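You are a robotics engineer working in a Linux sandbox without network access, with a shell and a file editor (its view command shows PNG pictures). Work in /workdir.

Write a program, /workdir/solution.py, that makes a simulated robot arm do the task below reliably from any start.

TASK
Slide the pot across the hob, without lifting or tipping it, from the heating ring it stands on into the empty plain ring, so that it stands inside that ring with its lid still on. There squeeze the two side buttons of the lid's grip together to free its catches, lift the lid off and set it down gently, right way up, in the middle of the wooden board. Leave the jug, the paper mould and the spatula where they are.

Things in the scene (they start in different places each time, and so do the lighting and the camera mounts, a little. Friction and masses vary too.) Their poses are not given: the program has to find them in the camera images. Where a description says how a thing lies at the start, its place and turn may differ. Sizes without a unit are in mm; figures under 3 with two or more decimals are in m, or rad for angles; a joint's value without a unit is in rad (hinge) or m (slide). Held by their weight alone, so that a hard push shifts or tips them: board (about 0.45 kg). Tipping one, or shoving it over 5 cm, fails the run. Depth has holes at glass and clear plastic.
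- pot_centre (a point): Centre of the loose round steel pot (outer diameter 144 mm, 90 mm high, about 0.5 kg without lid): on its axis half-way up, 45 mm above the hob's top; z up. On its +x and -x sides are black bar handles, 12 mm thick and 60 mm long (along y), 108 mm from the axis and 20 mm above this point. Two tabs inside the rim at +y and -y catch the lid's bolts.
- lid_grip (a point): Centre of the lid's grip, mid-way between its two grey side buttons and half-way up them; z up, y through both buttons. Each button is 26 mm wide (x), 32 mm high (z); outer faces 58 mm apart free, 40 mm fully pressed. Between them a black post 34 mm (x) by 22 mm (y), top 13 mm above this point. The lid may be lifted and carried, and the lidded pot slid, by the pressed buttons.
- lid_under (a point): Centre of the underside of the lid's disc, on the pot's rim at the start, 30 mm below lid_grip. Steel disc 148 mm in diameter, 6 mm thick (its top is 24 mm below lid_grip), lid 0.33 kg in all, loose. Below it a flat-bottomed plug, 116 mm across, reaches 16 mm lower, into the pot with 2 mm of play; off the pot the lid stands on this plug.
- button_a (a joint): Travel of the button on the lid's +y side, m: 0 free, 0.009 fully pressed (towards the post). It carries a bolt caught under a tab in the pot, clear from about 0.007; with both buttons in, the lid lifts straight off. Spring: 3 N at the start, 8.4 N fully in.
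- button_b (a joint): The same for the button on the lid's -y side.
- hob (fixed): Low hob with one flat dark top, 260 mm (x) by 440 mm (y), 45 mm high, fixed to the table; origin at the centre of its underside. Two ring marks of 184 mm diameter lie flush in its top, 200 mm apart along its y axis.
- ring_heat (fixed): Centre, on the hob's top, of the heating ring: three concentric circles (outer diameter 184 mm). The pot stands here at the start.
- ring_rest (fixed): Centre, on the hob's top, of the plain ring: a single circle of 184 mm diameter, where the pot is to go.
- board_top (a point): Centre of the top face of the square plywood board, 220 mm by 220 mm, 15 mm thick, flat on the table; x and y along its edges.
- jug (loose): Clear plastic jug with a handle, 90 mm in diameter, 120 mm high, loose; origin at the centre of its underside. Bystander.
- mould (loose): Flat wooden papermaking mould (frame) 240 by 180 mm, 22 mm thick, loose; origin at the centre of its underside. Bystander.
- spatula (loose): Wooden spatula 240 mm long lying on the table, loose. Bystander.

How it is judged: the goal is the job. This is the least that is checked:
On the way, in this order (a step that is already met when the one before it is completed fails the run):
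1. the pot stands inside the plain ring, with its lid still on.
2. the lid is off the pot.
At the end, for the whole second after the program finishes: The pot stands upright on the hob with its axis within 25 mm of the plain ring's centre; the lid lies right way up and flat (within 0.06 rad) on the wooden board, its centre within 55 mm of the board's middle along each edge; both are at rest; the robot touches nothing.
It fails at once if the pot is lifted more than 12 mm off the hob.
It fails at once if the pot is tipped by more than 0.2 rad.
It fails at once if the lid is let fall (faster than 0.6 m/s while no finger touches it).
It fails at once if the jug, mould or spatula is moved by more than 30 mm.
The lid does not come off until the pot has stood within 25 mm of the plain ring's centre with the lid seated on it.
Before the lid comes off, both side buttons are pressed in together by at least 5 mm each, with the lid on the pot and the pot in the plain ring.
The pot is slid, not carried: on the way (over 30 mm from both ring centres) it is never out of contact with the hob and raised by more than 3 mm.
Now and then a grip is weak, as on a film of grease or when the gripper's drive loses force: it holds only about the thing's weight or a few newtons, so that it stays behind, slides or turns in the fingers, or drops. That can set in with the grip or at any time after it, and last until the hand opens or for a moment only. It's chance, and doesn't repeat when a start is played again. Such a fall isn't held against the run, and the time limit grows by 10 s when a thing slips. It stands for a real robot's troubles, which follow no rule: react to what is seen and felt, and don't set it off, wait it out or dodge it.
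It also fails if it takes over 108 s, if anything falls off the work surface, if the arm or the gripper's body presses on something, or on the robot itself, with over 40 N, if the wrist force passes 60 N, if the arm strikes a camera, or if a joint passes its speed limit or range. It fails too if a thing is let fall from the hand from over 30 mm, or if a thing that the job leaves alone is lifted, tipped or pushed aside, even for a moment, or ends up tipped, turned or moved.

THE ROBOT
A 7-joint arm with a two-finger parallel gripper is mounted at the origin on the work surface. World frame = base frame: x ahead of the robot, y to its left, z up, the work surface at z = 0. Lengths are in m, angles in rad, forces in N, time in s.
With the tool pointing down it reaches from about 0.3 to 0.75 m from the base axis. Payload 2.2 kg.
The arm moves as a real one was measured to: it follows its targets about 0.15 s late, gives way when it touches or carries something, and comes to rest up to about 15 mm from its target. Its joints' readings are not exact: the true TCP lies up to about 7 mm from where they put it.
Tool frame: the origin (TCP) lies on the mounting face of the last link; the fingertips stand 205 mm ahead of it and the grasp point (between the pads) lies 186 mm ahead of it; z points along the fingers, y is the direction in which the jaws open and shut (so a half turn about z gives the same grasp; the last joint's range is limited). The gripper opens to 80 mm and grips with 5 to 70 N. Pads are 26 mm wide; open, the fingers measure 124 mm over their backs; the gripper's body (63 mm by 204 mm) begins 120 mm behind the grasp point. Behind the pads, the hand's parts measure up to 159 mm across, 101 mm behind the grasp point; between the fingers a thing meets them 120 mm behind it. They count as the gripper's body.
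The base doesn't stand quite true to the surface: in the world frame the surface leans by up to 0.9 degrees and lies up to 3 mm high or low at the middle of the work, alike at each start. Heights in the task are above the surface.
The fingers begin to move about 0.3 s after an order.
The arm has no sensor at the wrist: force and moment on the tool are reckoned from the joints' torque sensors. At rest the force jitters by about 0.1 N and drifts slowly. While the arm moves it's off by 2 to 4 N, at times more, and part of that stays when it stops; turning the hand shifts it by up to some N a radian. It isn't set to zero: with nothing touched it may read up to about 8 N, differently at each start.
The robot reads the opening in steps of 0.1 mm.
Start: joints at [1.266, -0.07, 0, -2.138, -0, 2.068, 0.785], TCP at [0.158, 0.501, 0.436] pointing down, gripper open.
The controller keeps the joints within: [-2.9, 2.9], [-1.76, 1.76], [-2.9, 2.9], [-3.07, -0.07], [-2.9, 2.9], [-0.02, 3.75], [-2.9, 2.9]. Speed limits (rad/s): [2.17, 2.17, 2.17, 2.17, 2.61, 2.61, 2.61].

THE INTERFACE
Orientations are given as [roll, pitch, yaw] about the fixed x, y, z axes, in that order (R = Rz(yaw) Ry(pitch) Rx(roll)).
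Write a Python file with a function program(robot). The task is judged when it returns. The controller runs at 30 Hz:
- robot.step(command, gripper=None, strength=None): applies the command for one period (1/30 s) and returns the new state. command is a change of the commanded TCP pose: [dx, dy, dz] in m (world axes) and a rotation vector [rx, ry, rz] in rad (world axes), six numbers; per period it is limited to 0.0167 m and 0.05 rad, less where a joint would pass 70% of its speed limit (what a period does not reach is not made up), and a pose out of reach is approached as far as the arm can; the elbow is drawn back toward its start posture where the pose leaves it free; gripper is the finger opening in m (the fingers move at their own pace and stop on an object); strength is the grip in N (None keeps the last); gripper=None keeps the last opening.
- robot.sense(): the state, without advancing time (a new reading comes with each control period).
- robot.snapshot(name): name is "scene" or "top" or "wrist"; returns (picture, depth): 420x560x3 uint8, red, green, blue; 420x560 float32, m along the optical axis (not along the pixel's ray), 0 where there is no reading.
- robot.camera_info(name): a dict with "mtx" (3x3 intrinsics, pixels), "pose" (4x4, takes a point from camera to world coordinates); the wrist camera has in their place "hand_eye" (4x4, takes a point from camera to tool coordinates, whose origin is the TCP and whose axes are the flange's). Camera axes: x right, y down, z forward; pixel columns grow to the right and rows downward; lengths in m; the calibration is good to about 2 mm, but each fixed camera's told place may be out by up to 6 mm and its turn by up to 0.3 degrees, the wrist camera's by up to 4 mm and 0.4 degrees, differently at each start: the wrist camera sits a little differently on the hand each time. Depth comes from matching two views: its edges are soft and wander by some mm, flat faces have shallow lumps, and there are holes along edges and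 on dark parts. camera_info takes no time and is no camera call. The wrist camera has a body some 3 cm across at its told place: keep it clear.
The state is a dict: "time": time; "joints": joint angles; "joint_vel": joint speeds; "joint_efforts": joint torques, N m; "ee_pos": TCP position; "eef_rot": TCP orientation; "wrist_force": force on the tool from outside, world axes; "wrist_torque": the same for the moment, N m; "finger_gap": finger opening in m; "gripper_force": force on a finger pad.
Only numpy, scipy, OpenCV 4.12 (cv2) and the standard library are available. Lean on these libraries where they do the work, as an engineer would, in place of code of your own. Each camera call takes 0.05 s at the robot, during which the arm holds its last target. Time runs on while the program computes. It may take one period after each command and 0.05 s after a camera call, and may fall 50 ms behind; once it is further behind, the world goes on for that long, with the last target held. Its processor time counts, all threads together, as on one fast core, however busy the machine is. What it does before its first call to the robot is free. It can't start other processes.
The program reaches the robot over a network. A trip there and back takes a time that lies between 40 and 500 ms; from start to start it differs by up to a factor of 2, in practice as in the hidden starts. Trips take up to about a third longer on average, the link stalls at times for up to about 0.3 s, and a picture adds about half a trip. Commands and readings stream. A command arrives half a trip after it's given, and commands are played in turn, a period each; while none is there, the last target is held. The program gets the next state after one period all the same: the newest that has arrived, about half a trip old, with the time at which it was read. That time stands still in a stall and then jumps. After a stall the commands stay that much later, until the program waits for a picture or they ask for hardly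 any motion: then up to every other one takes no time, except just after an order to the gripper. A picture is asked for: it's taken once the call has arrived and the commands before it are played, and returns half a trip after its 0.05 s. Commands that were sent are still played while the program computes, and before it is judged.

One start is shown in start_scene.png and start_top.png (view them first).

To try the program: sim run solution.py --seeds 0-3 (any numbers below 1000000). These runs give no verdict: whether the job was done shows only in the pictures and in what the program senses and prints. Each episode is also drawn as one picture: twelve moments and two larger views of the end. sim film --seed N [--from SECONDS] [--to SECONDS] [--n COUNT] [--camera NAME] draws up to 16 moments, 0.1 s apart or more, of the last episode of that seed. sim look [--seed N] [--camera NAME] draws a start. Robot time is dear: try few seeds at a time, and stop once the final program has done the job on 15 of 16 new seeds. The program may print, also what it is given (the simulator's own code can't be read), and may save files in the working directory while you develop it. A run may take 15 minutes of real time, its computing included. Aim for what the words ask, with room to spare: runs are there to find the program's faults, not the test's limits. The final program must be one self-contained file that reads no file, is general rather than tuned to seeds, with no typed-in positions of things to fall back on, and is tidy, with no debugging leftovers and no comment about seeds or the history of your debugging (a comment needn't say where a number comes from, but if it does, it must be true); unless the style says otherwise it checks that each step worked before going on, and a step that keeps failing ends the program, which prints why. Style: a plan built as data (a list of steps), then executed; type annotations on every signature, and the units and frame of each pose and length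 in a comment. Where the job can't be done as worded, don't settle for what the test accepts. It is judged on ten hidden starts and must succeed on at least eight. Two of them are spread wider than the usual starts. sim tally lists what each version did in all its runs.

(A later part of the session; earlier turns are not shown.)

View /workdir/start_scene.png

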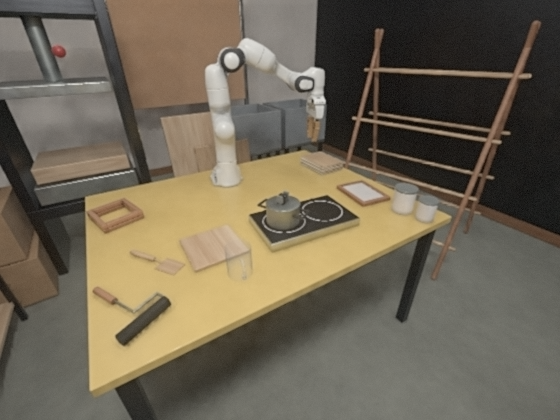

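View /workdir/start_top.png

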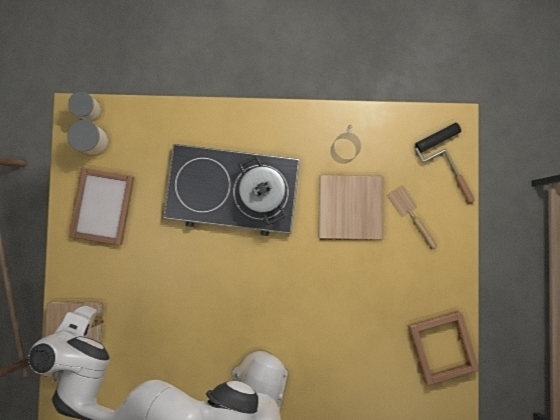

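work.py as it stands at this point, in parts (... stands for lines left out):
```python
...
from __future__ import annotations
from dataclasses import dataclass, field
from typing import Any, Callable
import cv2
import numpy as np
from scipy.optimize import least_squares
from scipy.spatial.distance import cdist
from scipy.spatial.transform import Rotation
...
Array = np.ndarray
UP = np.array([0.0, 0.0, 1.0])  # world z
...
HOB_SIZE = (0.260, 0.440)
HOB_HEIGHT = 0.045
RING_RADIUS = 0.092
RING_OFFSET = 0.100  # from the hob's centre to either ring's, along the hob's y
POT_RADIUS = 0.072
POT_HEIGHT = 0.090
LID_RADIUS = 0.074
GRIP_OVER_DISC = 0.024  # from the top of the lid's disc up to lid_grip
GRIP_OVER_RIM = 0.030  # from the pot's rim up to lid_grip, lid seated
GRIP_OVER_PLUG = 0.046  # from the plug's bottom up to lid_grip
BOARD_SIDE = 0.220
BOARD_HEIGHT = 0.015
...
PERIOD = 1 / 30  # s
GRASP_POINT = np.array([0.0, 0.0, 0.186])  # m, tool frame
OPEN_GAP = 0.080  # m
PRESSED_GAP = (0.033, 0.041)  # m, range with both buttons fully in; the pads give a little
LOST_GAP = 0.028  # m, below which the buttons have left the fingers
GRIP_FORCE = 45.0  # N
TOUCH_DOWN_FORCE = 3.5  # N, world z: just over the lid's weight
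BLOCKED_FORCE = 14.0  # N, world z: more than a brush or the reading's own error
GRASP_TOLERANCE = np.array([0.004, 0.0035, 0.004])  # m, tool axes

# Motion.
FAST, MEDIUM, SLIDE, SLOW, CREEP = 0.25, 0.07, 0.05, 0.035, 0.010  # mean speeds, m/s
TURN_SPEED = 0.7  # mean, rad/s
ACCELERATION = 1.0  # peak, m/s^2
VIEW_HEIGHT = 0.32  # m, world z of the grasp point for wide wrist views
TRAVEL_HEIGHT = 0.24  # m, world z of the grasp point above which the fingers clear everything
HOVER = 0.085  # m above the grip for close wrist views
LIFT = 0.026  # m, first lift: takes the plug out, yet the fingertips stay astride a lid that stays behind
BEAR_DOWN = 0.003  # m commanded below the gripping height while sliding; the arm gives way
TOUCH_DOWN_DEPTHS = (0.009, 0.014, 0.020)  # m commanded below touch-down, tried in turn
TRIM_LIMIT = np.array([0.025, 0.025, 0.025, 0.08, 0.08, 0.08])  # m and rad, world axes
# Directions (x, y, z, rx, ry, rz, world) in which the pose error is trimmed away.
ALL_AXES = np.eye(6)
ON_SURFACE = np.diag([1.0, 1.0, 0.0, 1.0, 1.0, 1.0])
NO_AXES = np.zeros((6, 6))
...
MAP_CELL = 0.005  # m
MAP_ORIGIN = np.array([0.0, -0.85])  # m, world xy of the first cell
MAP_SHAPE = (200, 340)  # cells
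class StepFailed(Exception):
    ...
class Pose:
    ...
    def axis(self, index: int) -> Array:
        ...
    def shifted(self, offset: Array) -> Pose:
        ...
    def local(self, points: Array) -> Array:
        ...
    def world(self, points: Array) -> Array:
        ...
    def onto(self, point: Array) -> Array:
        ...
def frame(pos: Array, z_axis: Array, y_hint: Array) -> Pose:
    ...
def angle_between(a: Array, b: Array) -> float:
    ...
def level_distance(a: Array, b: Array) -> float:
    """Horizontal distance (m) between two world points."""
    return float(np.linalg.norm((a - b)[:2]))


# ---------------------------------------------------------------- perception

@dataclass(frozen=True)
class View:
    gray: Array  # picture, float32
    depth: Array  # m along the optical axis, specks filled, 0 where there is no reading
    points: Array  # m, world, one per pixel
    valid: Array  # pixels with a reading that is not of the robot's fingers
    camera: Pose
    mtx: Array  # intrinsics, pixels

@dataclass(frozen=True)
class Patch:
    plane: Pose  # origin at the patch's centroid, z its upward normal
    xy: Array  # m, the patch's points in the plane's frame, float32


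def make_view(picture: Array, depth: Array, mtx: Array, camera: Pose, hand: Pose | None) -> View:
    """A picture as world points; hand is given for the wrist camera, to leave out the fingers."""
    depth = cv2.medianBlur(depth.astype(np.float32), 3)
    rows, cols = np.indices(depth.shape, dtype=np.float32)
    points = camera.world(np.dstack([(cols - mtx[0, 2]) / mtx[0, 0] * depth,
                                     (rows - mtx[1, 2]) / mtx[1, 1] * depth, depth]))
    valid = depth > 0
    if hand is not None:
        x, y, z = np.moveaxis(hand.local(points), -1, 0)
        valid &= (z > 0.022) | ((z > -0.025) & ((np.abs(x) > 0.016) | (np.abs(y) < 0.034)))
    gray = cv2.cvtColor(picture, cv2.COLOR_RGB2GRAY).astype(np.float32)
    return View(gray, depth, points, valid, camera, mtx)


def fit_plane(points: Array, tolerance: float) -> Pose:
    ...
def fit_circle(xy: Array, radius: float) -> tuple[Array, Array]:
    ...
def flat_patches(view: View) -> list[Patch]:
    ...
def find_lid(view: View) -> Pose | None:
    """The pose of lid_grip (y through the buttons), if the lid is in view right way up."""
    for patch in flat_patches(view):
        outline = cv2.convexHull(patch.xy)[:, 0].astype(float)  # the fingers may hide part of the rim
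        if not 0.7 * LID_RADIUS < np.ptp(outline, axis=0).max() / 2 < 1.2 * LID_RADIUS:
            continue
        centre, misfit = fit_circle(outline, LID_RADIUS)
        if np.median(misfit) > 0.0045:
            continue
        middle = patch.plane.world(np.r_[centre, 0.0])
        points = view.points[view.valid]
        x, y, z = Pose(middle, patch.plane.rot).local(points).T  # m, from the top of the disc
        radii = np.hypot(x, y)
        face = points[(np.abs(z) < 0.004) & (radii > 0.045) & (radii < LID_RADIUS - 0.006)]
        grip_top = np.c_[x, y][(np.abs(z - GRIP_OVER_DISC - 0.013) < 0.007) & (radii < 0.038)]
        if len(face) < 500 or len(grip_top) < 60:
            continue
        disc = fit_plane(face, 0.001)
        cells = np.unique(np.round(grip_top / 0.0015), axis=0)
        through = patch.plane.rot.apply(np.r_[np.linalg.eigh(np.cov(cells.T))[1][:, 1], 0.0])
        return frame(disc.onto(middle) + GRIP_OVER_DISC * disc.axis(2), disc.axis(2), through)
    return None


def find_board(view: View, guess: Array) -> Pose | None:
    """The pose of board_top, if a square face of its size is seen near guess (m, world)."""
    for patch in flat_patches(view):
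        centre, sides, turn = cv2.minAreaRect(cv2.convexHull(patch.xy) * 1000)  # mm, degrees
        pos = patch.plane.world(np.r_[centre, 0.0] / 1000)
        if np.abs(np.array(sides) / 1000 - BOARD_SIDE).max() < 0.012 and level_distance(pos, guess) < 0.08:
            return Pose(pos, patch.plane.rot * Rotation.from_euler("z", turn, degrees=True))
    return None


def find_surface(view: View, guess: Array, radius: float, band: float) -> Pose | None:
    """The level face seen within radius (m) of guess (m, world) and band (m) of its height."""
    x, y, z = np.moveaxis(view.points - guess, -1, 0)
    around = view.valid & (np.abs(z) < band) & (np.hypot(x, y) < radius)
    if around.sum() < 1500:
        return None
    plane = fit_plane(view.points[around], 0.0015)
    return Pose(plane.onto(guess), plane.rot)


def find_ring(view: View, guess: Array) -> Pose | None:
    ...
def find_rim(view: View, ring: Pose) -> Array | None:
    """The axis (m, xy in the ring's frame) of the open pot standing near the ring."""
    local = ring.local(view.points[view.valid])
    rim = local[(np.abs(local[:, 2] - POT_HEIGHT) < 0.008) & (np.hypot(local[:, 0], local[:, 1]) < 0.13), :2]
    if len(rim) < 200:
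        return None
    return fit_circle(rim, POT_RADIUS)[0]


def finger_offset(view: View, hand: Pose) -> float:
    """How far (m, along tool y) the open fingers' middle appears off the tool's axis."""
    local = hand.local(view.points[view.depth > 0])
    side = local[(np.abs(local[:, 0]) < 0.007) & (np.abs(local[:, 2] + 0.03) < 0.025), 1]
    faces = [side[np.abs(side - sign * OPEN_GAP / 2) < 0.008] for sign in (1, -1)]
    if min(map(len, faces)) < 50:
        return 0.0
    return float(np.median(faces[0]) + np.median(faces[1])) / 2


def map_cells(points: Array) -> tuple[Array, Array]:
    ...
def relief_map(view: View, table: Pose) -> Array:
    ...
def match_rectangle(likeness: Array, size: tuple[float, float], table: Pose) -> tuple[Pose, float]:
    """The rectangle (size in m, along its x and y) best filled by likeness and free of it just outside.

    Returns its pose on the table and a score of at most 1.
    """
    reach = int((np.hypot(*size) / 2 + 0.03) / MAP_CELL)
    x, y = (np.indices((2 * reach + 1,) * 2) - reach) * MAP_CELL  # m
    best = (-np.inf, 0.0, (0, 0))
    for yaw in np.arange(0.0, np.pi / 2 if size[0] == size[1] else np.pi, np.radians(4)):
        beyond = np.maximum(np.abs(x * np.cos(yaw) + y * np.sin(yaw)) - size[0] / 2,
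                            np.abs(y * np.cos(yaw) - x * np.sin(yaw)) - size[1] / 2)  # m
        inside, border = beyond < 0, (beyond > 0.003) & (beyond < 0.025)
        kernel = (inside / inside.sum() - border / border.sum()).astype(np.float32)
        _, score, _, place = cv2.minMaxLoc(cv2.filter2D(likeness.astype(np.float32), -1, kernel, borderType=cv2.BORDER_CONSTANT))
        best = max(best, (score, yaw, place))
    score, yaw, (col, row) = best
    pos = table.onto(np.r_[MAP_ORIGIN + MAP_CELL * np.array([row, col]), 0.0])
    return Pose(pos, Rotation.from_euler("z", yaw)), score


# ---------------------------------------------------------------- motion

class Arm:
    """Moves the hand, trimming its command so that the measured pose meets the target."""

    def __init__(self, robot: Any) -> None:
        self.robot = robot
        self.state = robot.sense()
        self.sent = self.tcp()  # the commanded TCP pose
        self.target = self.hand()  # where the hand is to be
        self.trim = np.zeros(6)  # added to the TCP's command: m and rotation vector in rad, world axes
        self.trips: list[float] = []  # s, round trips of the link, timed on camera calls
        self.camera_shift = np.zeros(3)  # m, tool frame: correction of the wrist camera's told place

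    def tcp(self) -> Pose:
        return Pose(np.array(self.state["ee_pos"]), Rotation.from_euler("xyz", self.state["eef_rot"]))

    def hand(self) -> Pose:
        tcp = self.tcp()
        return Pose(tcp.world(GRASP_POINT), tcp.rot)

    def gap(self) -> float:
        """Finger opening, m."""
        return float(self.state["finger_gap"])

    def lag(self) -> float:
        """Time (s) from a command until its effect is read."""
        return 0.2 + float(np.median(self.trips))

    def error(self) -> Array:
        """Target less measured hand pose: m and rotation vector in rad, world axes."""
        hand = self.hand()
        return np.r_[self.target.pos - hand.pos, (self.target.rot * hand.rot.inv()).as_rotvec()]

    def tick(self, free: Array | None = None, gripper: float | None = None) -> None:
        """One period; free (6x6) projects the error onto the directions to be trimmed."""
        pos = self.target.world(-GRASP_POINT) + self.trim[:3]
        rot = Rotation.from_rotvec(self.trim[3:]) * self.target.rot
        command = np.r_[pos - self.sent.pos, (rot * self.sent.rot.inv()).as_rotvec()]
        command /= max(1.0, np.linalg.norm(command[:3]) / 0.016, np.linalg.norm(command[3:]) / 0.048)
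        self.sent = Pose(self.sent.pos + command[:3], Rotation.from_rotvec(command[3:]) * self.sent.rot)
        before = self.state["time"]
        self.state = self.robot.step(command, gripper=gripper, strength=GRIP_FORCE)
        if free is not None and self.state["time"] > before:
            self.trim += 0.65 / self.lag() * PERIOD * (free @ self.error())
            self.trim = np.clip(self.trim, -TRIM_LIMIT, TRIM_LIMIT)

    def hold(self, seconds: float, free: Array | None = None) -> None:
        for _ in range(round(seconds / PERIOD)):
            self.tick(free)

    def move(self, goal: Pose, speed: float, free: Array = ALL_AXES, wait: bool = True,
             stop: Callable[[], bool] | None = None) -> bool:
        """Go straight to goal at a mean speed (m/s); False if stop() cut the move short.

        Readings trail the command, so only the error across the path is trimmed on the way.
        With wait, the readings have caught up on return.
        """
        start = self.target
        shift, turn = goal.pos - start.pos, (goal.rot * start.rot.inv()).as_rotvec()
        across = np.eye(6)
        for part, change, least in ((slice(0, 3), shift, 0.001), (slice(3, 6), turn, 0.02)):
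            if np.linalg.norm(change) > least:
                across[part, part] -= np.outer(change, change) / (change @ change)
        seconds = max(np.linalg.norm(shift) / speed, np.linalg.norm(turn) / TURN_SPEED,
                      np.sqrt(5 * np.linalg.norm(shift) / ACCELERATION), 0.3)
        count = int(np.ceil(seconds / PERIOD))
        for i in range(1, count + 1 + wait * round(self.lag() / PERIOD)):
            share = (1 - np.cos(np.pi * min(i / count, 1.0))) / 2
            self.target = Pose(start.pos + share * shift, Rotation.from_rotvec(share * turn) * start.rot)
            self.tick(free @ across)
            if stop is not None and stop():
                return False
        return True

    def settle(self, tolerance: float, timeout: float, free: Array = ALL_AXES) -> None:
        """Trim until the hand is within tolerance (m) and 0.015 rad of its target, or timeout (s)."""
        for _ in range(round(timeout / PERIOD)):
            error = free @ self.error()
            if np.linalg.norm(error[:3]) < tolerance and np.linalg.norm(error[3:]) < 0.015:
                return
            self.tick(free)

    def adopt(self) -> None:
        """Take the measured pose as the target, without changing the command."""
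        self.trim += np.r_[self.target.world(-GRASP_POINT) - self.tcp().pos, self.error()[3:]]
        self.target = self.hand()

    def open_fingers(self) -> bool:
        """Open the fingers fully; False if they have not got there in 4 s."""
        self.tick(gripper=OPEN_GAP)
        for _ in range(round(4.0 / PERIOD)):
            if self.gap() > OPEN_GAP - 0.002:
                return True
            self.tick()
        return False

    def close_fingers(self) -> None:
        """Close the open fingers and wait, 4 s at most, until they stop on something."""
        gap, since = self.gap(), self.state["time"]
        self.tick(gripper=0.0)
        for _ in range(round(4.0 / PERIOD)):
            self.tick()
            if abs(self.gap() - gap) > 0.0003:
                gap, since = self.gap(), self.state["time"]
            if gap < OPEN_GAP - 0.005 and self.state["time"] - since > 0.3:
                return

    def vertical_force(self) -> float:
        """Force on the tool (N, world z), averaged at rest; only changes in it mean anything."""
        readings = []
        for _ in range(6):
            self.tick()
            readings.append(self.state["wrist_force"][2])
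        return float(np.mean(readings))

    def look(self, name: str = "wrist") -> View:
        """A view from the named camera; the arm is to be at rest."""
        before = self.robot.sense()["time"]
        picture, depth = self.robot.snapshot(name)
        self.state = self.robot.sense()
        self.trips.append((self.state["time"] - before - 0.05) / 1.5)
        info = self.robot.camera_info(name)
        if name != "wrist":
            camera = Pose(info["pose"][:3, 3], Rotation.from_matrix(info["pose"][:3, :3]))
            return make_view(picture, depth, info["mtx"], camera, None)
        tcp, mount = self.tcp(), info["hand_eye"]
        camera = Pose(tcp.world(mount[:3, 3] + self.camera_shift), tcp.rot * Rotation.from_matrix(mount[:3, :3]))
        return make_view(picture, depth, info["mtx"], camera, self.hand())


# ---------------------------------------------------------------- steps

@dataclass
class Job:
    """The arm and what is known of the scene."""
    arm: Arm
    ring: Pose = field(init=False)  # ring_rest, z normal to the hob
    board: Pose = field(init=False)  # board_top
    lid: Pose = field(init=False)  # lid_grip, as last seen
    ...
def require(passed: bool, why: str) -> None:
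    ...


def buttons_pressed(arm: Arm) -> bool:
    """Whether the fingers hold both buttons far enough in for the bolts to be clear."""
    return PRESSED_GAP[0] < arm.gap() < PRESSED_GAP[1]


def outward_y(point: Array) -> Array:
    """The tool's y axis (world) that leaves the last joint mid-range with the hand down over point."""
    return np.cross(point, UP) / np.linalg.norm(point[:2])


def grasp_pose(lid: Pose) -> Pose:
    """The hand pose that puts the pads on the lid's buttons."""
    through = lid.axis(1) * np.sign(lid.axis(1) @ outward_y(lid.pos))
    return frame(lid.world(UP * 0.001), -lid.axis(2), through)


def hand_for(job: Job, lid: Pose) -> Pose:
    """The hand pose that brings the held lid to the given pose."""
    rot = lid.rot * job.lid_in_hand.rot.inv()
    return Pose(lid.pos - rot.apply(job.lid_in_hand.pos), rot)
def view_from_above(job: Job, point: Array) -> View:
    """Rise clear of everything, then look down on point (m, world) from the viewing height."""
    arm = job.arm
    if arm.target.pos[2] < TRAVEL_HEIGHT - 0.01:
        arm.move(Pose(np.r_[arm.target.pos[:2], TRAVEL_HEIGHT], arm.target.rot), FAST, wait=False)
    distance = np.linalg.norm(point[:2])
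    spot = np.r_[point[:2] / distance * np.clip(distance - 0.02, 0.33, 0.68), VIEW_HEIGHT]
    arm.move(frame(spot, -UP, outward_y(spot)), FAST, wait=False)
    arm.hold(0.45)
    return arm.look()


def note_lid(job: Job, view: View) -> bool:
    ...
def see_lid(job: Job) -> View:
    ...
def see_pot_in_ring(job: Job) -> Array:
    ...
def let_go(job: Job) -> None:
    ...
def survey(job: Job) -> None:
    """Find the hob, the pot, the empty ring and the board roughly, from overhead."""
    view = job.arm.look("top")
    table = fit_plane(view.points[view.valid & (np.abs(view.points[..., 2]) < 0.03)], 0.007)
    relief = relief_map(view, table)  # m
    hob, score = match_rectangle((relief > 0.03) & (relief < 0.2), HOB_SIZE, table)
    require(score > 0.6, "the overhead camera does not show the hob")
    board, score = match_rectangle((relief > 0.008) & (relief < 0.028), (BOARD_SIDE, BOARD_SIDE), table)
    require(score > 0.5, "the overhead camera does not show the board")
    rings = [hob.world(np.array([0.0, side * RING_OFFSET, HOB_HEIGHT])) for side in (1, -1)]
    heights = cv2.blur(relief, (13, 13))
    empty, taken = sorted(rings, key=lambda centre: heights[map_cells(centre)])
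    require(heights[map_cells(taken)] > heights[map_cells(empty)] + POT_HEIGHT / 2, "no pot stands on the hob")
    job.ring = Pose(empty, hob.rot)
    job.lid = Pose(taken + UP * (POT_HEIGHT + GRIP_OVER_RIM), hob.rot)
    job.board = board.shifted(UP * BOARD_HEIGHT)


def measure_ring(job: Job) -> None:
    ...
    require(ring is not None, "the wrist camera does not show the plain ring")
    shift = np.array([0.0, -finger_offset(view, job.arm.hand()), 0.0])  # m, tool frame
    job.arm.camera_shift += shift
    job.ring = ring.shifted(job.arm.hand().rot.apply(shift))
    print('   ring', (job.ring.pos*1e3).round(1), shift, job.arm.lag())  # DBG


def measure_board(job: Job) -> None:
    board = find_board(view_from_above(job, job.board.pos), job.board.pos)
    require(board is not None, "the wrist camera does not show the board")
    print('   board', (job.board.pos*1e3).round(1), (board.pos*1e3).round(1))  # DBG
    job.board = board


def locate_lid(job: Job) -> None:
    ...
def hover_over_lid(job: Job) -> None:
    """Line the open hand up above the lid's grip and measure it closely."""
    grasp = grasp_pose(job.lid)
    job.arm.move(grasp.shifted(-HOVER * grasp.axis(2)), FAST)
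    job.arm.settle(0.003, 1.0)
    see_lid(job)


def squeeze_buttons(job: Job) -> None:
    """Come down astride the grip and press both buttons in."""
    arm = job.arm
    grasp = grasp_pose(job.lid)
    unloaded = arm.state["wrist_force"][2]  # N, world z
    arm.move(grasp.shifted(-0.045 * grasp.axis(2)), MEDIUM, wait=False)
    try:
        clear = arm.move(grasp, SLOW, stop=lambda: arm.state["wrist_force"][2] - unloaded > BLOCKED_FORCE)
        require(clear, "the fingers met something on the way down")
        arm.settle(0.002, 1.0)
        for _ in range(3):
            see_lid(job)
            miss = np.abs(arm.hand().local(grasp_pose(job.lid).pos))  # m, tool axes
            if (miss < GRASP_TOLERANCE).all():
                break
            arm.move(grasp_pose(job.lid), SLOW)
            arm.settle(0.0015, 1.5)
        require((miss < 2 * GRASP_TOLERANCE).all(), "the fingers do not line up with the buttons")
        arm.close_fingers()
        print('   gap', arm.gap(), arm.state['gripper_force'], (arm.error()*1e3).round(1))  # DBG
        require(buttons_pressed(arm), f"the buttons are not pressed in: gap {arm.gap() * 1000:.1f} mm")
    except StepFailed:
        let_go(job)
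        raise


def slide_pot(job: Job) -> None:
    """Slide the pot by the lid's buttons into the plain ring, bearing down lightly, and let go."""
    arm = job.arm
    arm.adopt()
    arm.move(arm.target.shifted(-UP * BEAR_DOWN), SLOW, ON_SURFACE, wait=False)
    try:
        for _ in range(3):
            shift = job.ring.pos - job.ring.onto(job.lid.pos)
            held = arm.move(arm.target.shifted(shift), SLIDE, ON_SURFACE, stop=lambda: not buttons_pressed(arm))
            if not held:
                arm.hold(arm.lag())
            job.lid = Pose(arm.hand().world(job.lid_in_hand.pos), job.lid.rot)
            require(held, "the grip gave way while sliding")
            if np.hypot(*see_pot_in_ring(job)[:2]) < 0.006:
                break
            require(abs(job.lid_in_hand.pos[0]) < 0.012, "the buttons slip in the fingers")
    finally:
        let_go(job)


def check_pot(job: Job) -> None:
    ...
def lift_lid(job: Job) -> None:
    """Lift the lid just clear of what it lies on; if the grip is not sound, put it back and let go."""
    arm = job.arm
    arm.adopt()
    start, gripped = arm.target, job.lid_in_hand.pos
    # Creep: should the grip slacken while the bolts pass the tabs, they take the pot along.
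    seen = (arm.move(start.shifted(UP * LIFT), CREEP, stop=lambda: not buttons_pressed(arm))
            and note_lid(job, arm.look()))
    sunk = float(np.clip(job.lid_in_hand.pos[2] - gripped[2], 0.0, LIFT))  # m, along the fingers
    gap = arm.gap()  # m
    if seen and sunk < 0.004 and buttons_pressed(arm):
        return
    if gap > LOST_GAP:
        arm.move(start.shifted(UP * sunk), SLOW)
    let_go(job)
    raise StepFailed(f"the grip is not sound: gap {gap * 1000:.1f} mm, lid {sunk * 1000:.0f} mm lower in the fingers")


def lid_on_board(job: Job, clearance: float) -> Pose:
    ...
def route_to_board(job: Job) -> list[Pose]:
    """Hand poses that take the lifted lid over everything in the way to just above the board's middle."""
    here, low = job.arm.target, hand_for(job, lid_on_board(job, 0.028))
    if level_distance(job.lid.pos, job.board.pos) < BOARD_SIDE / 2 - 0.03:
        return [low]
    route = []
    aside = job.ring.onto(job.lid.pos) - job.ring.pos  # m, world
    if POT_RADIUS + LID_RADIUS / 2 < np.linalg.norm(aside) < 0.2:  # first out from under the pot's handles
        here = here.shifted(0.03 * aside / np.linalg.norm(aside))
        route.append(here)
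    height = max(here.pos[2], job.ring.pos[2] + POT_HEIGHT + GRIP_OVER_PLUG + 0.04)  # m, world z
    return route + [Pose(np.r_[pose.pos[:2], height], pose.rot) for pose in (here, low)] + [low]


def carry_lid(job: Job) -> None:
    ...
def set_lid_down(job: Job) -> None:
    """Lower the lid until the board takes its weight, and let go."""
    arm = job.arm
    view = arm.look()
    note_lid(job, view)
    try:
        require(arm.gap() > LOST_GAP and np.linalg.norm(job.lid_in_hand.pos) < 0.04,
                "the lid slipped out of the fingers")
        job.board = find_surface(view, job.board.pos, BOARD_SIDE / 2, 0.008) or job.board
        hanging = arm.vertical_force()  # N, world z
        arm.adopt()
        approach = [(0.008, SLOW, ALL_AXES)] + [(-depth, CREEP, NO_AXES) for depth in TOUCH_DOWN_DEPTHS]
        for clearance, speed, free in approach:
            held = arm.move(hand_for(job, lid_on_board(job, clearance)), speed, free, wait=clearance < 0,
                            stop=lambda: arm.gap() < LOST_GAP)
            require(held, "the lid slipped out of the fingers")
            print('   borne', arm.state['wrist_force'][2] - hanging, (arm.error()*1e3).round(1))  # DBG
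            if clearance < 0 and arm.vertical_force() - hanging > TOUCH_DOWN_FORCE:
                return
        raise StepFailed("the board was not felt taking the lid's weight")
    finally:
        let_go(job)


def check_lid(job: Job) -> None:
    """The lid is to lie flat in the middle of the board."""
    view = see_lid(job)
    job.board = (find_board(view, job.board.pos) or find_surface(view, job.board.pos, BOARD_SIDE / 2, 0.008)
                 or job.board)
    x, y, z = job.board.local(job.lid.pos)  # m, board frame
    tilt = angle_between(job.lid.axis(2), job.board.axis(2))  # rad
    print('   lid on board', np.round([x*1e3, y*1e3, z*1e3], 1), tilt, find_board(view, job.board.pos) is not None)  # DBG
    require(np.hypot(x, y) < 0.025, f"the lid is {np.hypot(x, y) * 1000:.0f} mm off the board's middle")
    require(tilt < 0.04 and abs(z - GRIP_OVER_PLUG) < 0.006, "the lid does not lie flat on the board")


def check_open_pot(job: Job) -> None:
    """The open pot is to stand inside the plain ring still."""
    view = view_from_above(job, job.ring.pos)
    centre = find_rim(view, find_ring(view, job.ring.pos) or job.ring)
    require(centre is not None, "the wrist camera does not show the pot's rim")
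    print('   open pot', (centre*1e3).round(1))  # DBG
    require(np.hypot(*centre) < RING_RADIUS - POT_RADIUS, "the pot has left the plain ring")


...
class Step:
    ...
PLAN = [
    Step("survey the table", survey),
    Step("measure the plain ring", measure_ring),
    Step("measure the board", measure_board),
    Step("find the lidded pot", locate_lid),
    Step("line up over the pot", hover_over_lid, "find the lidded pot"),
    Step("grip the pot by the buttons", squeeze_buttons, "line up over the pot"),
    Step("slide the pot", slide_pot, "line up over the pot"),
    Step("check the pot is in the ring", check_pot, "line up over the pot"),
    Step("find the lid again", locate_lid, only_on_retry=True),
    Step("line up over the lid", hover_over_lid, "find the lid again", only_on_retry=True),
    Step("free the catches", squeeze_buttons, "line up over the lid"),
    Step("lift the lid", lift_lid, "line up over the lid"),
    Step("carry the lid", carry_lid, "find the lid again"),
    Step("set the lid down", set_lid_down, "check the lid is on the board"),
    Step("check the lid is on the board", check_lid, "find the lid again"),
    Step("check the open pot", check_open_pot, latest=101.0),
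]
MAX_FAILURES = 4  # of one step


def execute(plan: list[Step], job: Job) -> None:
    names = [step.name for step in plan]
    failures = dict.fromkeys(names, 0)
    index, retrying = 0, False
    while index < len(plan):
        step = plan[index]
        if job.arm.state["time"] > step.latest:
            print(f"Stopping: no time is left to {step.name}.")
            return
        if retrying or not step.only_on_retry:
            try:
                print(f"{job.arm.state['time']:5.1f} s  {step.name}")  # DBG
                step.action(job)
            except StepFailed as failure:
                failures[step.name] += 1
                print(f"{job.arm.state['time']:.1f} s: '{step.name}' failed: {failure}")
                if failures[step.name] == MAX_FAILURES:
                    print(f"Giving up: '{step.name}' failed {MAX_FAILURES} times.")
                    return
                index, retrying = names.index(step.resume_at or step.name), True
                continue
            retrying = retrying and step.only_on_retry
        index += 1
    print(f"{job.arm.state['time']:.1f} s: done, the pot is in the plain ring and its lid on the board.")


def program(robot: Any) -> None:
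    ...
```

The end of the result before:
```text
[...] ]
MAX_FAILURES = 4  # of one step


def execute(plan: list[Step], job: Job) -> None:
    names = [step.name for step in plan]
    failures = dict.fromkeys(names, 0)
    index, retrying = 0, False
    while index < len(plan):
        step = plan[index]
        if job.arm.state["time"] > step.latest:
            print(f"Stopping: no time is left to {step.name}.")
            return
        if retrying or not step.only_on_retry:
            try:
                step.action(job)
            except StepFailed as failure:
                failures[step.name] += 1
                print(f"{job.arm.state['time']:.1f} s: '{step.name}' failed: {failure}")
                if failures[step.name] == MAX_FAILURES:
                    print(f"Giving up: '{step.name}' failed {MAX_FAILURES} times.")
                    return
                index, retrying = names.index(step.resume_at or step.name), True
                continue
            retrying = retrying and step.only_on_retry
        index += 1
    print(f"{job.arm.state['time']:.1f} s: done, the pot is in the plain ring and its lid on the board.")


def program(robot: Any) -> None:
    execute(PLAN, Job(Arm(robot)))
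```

```bash
cd /workdir; python3 - <<'E'
s=''.join(l for l in open('work.py') if '# DBG' not in l)
def rep(a,b,n=1):
    global s
    assert s.count(a)==n,(a,s.count(a))
    s=s.replace(a,b)
rep('''def grasp_pose(lid: Pose) -> Pose:
    """The hand pose that puts the pads on the lid's buttons."""
    through = lid.axis(1) * np.sign(lid.axis(1) @ outward_y(lid.pos))
    return frame(lid.world(UP * 0.001), -lid.axis(2), through)
''','''def grasp_pose(job: Job) -> Pose:
    """The hand pose that puts the pads on the lid's buttons with the least turn of the hand."""
    lid = job.lid
    through = lid.axis(1) if lid.axis(1) @ job.arm.target.axis(1) >= 0 else -lid.axis(1)
    return frame(lid.world(UP * 0.001), -lid.axis(2), through)  # 1 mm high, to spare the fingertips
''')
s=s.replace("grasp_pose(job.lid)","grasp_pose(job)")
rep('''def outward_y(point: Array) -> Array:
    """The tool's y axis (world) that leaves the last joint mid-range with the hand down over point."""
    return np.cross(point, UP) / np.linalg.norm(point[:2])


''','')
rep('''    distance = np.linalg.norm(point[:2])
    spot = np.r_[point[:2] / distance * np.clip(distance - 0.02, 0.33, 0.68), VIEW_HEIGHT]
    arm.move(frame(spot, -UP, outward_y(spot)), FAST, wait=False)
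''','''    distance = np.linalg.norm(point[:2])  # m from the base axis
    spot = np.r_[point[:2] / distance * np.clip(distance - 0.02, *VIEW_REACH), VIEW_HEIGHT]  # m, world
    arm.move(frame(spot, -UP, np.cross(spot, UP)), FAST, wait=False)  # tool x points away from the base
''')
rep("TRAVEL_HEIGHT = ","VIEW_REACH = (0.33, 0.68)  # m from the base axis, where the hand can take wide views\nTRAVEL_HEIGHT = ")
rep("np.moveaxis(hand.local(points), -1, 0)\n","np.moveaxis(hand.local(points), -1, 0)  # m, hand frame\n")
rep("np.moveaxis(view.points - guess, -1, 0)\n","np.moveaxis(view.points - guess, -1, 0)  # m, world axes\n")
rep("        middle = patch.plane.world(np.r_[centre, 0.0])\n","        middle = patch.plane.world(np.r_[centre, 0.0])  # m, world\n")
rep("        pos = patch.plane.world(np.r_[centre, 0.0] / 1000)\n","        pos = patch.plane.world(np.r_[centre, 0.0] / 1000)  # m, world\n")
rep("    local = ring.local(view.points[view.valid])\n","    local = ring.local(view.points[view.valid])  # m, ring frame\n")
rep("    local = hand.local(view.points[view.depth > 0])\n","    local = hand.local(view.points[view.depth > 0])  # m, hand frame\n")
rep("for side in (1, -1)]\n    heights = cv2.blur(relief, (13, 13))","for side in (1, -1)]  # m, world\n    heights = cv2.blur(relief, (13, 13))  # m above the table")
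rep("            shift = job.ring.pos - job.ring.onto(job.lid.pos)\n","            shift = job.ring.pos - job.ring.onto(job.lid.pos)  # m, world, along the hob's top\n")
rep("    start, gripped = arm.target, job.lid_in_hand.pos\n","    start, gripped = arm.target, job.lid_in_hand.pos  # hand pose, world; lid_grip in m, hand frame\n")
rep("hand_for(job, lid_on_board(job, 0.028))\n","hand_for(job, lid_on_board(job, 0.028))  # hand poses, world\n")
rep("        for clearance, speed, free in approach:\n","        for clearance, speed, free in approach:  # m above the board, m/s, axes trimmed\n")
rep("find_ring(view, job.ring.pos) or job.ring)\n","find_ring(view, job.ring.pos) or job.ring)  # m, ring frame\n")
rep("    camera: Pose\n    mtx","    camera: Pose  # world\n    mtx")
rep("# the commanded TCP pose","# the commanded TCP pose, world")
rep("# where the hand is to be","# where the hand is to be, world")
rep('''    def tcp(self) -> Pose:
''','''    def tcp(self) -> Pose:
        """The measured TCP pose, world."""
''')
rep('''    def hand(self) -> Pose:
''','''    def hand(self) -> Pose:
        """The measured hand pose, world."""
''')
rep("# ring_rest, z normal to the hob","# ring_rest, world; z normal to the hob")
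rep("# board_top\n","# board_top, world\n")
rep("# lid_grip, as last seen","# lid_grip, world, as last seen")
rep('''def measure_board(job: Job) -> None:
''','''def measure_board(job: Job) -> None:
    """Measure the board with the wrist camera while nothing hides it."""
''')
rep('''def execute(plan: list[Step], job: Job) -> None:
''','''def execute(plan: list[Step], job: Job) -> None:
    """Run the steps in order, going back as the plan says when one fails."""
''')
rep('''"the lid does not lie flat on the board")
''','''"the lid does not lie flat on the board")
    print(f"The lid lies {np.hypot(x, y) * 1000:.0f} mm from the board's middle, tilted by {tilt:.3f} rad.")
''')
rep('''"the pot has left the plain ring")
''','''"the pot has left the plain ring")
    print(f"The pot stands {np.hypot(*centre) * 1000:.0f} mm from the plain ring's centre.")
''')
open('solution.py','w').write(s)
E
python3 -c "import solution"; awk 'length>120' solution.py; sim run solution.py --seeds 100-103
```

```text
        _, score, _, place = cv2.minMaxLoc(cv2.filter2D(likeness.astype(np.float32), -1, kernel, borderType=cv2.BORDER_CONSTANT))
seed 100: ran (64.93 s, 0.92 s of it while the program computed)
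  peaks (forces smoothed over 0.04 s; joint_speed as a share of its limit): {'wrist_N': 5.19, 'joint_speed': 0.39}
  printed:
    The lid lies 4 mm from the board's middle, tilted by 0.001 rad.
    The pot stands 4 mm from the plain ring's centre.
    63.4 s: done, the pot is in the plain ring and its lid on the board.
seed 101: ran (63.72 s, 0.72 s of it while the program computed)
  peaks (forces smoothed over 0.04 s; joint_speed as a share of its limit): {'wrist_N': 7.31, 'joint_speed': 0.32}
  printed:
    The lid lies 2 mm from the board's middle, tilted by 0.001 rad.
    The pot stands 1 mm from the plain ring's centre.
    62.2 s: done, the pot is in the plain ring and its lid on the board.
seed 102: ran (60.68 s, 0.92 s of it while the program computed)
  peaks (forces smoothed over 0.04 s; joint_speed as a share of its limit): {'wrist_N': 10.07, 'joint_speed': 0.36}
  printed:
    The lid lies 4 mm from the board's middle, tilted by 0.001 rad.
    The pot stands 7 mm from the plain ring's centre.
    59.1 s: done, the pot is in the plain ring and its lid on the board.
seed 103: ran (55.84 s, 0.74 s of it while the program computed)
  peaks (forces smoothed over 0.04 s; joint_speed as a share of its limit): {'wrist_N': 5.29, 'joint_speed': 0.38}
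  printed:
    The lid lies 3 mm from the board's middle, tilted by 0.000 rad.
    The pot stands 4 mm from the plain ring's centre.
    54.4 s: done, the pot is in the plain ring and its lid on the board.
seed 100 drawn, picture: /workdir/pics/film_22_100.png
seed 101 drawn, picture: /workdir/pics/film_22_101.png
seed 102 drawn, picture: /workdir/pics/film_22_102.png
seed 103 drawn, picture: /workdir/pics/film_22_103.png
4 run
```

```bash
cd /workdir; python3 - <<'E'
import ast
s=open('solution.py').read()
t=s.replace("cv2.minMaxLoc(cv2.filter2D(likeness","cv2.minMaxLoc(\n            cv2.filter2D(likeness")
assert ast.dump(ast.parse(s))==ast.dump(ast.parse(t)); open('solution.py','w').write(t)
E
sim run solution.py --seeds 104-109
```

View /workdir/pics/film_22_102.png

```text
seed 104: ran (55.93 s, 0.52 s of it while the program computed)
  peaks (forces smoothed over 0.04 s; joint_speed as a share of its limit): {'wrist_N': 6.07, 'joint_speed': 0.4}
  printed:
    The lid lies 2 mm from the board's middle, tilted by 0.001 rad.
    The pot stands 10 mm from the plain ring's centre.
    54.4 s: done, the pot is in the plain ring and its lid on the board.
seed 105: ran (54.58 s, 0.72 s of it while the program computed)
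  peaks (forces smoothed over 0.04 s; joint_speed as a share of its limit): {'wrist_N': 5.4, 'joint_speed': 0.41}
  printed:
    The lid lies 3 mm from the board's middle, tilted by 0.001 rad.
    The pot stands 10 mm from the plain ring's centre.
    53.1 s: done, the pot is in the plain ring and its lid on the board.
seed 106: ran (59.6 s, 0.74 s of it while the program computed)
  peaks (forces smoothed over 0.04 s; joint_speed as a share of its limit): {'wrist_N': 5.72, 'joint_speed': 0.37}
  printed:
    The lid lies 1 mm from the board's middle, tilted by 0.000 rad.
    The pot stands 4 mm from the plain ring's centre.
    58.1 s: done, the pot is in the plain ring and its lid on the board.
seed 107: ran (52.23 s, 0.79 s of it while the program computed)
  peaks (forces smoothed over 0.04 s; joint_speed as a share of its limit): {'wrist_N': 6.07, 'joint_speed': 0.29}
  printed:
    The lid lies 2 mm from the board's middle, tilted by 0.001 rad.
    The pot stands 6 mm from the plain ring's centre.
    50.8 s: done, the pot is in the plain ring and its lid on the board.
seed 108: ran (55.09 s, 0.78 s of it while the program computed)
  peaks (forces smoothed over 0.04 s; joint_speed as a share of its limit): {'wrist_N': 6.31, 'joint_speed': 0.31}
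  printed:
    The lid lies 3 mm from the board's middle, tilted by 0.001 rad.
    The pot stands 3 mm from the plain ring's centre.
    53.6 s: done, the pot is in the plain ring and its lid on the board.
seed 109: ran (54.14 s, 0.85 s of it while the program computed)
  peaks (forces smoothed over 0.04 s; joint_speed as a share of its limit): {'wrist_N': 6.18, 'joint_speed': 0.44}
  printed:
    The lid lies 1 mm from the board's middle, tilted by 0.001 rad.
    The pot stands 5 mm from the plain ring's centre.
    52.7 s: done, the pot is in the plain ring and its lid on the board.
seed 104 drawn, picture: /workdir/pics/film_28_104.png
seed 105 drawn, picture: /workdir/pics/film_28_105.png
seed 106 drawn, picture: /workdir/pics/film_28_106.png
seed 107 drawn, picture: /workdir/pics/film_28_107.png
seed 108 drawn, picture: /workdir/pics/film_28_108.png
seed 109 drawn, picture: /workdir/pics/film_28_109.png
6 run
```

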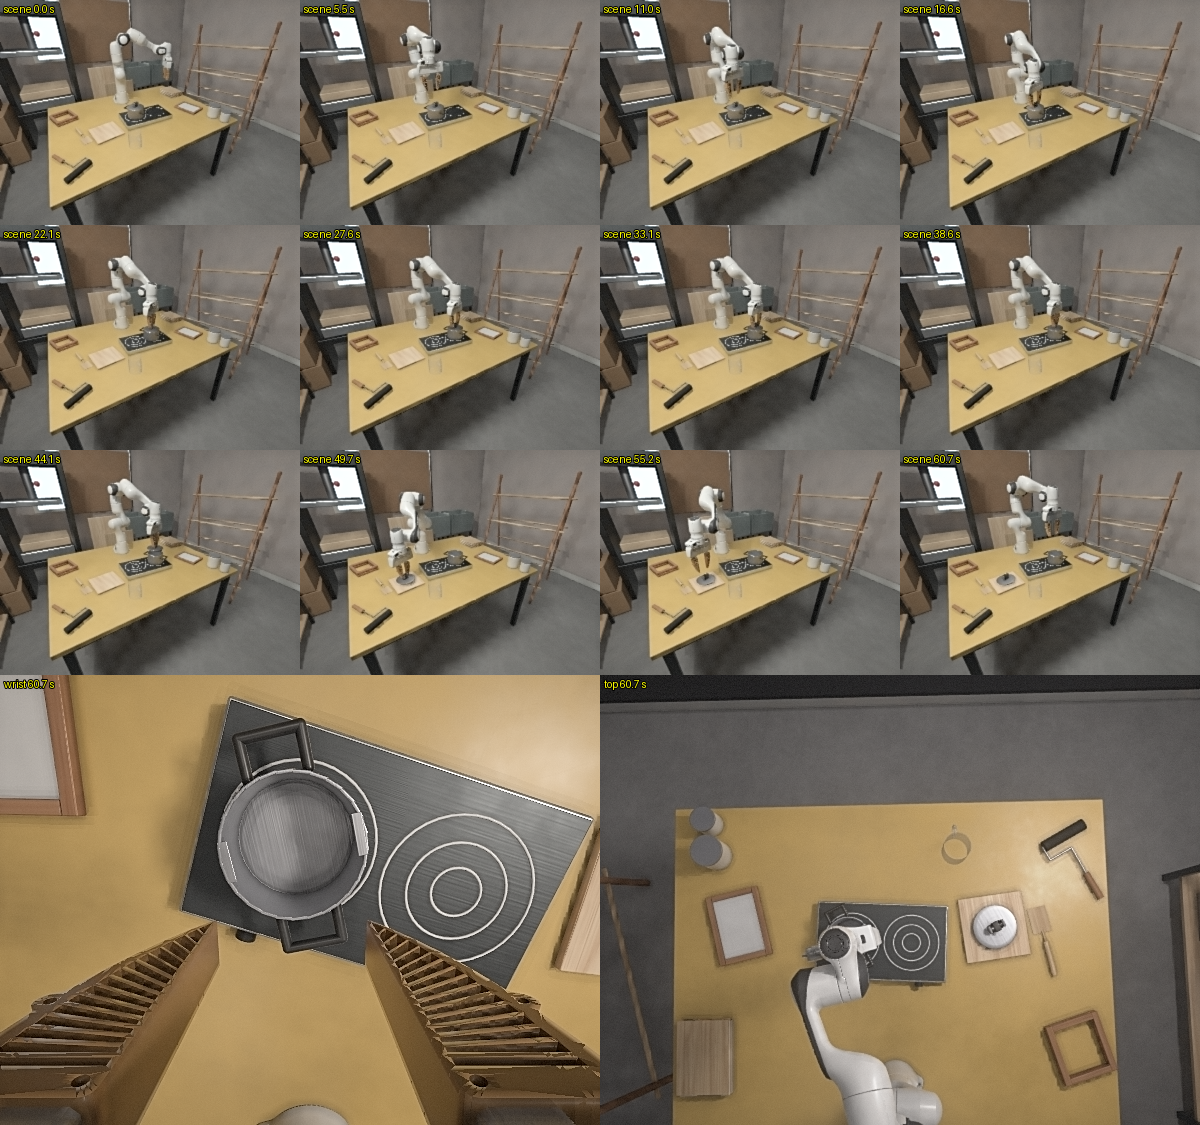

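```bash
cd /workdir; sim run solution.py --seeds 110-115; python3 - <<'E'
import cv2,glob,numpy as np
fs=sorted([f for f in glob.glob('pics/film_*_1??.png')],key=lambda f:f[-7:])
t=[]
for f in fs:
    im=cv2.imread(f)[675:];a=cv2.resize(im[:,:600],(300,225));b=cv2.resize(im[100:370,660:1140],(400,225));x=np.hstack([a,b]);cv2.putText(x,f[-7:-4],(5,215),0,.7,(0,0,255),2);t.append(x)
t+=[np.zeros_like(t[0])]*(18-len(t))
cv2.imwrite('m.png',np.vstack([np.hstack(t[i:i+3]) for i in range(0,18,3)]))
E
sim tally
```

View /workdir/m.png

```text
seed 110: ran (50.13 s, 0.95 s of it while the program computed)
  peaks (forces smoothed over 0.04 s; joint_speed as a share of its limit): {'wrist_N': 6.39, 'joint_speed': 0.4}
  printed:
    The lid lies 2 mm from the board's middle, tilted by 0.001 rad.
    The pot stands 6 mm from the plain ring's centre.
    48.7 s: done, the pot is in the plain ring and its lid on the board.
seed 111: ran (58.93 s, 0.77 s of it while the program computed)
  peaks (forces smoothed over 0.04 s; joint_speed as a share of its limit): {'wrist_N': 6.08, 'joint_speed': 0.43}
  printed:
    The lid lies 3 mm from the board's middle, tilted by 0.001 rad.
    The pot stands 10 mm from the plain ring's centre.
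    57.4 s: done, the pot is in the plain ring and its lid on the board.
seed 112: ran (49.38 s, 0.73 s of it while the program computed)
  peaks (forces smoothed over 0.04 s; joint_speed as a share of its limit): {'wrist_N': 6.03, 'joint_speed': 0.39}
  printed:
    The lid lies 1 mm from the board's middle, tilted by 0.001 rad.
    The pot stands 5 mm from the plain ring's centre.
    47.9 s: done, the pot is in the plain ring and its lid on the board.
seed 113: ran (64.17 s, 1.08 s of it while the program computed)
  peaks (forces smoothed over 0.04 s; joint_speed as a share of its limit): {'wrist_N': 9.86, 'joint_speed': 0.49}
  printed:
    The lid lies 4 mm from the board's middle, tilted by 0.001 rad.
    The pot stands 3 mm from the plain ring's centre.
    62.6 s: done, the pot is in the plain ring and its lid on the board.
seed 114: ran (49.3 s, 0.84 s of it while the program computed)
  peaks (forces smoothed over 0.04 s; joint_speed as a share of its limit): {'wrist_N': 7.2, 'joint_speed': 0.41}
  printed:
    The lid lies 2 mm from the board's middle, tilted by 0.000 rad.
    The pot stands 5 mm from the plain ring's centre.
    47.9 s: done, the pot is in the plain ring and its lid on the board.
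seed 115: ran (53.45 s, 0.64 s of it while the program computed)
  peaks (forces smoothed over 0.04 s; joint_speed as a share of its limit): {'wrist_N': 6.03, 'joint_speed': 0.35}
  printed:
    The lid lies 2 mm from the board's middle, tilted by 0.000 rad.
    49.5 s: 'check the open pot' failed: the pot has left the plain ring
    50.7 s: 'check the open pot' failed: the pot has left the plain ring
    The pot stands 10 mm from the plain ring's centre.
    52.0 s: done, the pot is in the plain ring and its lid on the board.
seed 110 drawn, picture: /workdir/pics/film_34_110.png
seed 111 drawn, picture: /workdir/pics/film_34_111.png
seed 112 drawn, picture: /workdir/pics/film_34_112.png
seed 113 drawn, picture: /workdir/pics/film_34_113.png
seed 114 drawn, picture: /workdir/pics/film_34_114.png
seed 115 drawn, picture: /workdir/pics/film_34_115.png
6 run
version 1, cap.py: 2 runs, on seeds 0-1; peak wrist force 0 N, highest fall 0 mm, largest shift of a thing to be left alone 0 mm
version 2, dev.py: 1 runs, on seeds 0; peak wrist force 2 N, highest fall 0 mm, largest shift of a thing to be left alone 0 mm
version 3, dev.py: 1 runs, on seeds 0; peak wrist force 9 N, highest fall 0 mm, largest shift of a thing to be left alone 0 mm
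version 4, dev.py: 4 runs, on seeds 1-4; peak wrist force 6 N, highest fall 0 mm, largest shift of a thing to be left alone 0 mm
version 5, dev.py: 4 runs, on seeds 5-8; peak wrist force 7 N, highest fall 119 mm, largest shift of a thing to be left alone 0 mm
version 6, dev.py: 3 runs, on seeds 9-11; peak wrist force 28 N, highest fall 108 mm, largest shift of a thing to be left alone 6 mm
version 7, dev.py: 3 runs, on seeds 10,12-13; peak wrist force 17 N, highest fall 87 mm, largest shift of a thing to be left alone 0 mm
version 8, solution.py: 4 runs, on seeds 100-103; peak wrist force 10 N, highest fall 0 mm, largest shift of a thing to be left alone 0 mm
version 9, solution.py as it stands: 12 runs, on seeds 104-115; peak wrist force 10 N, highest fall 0 mm, largest shift of a thing to be left alone 0 mm
```

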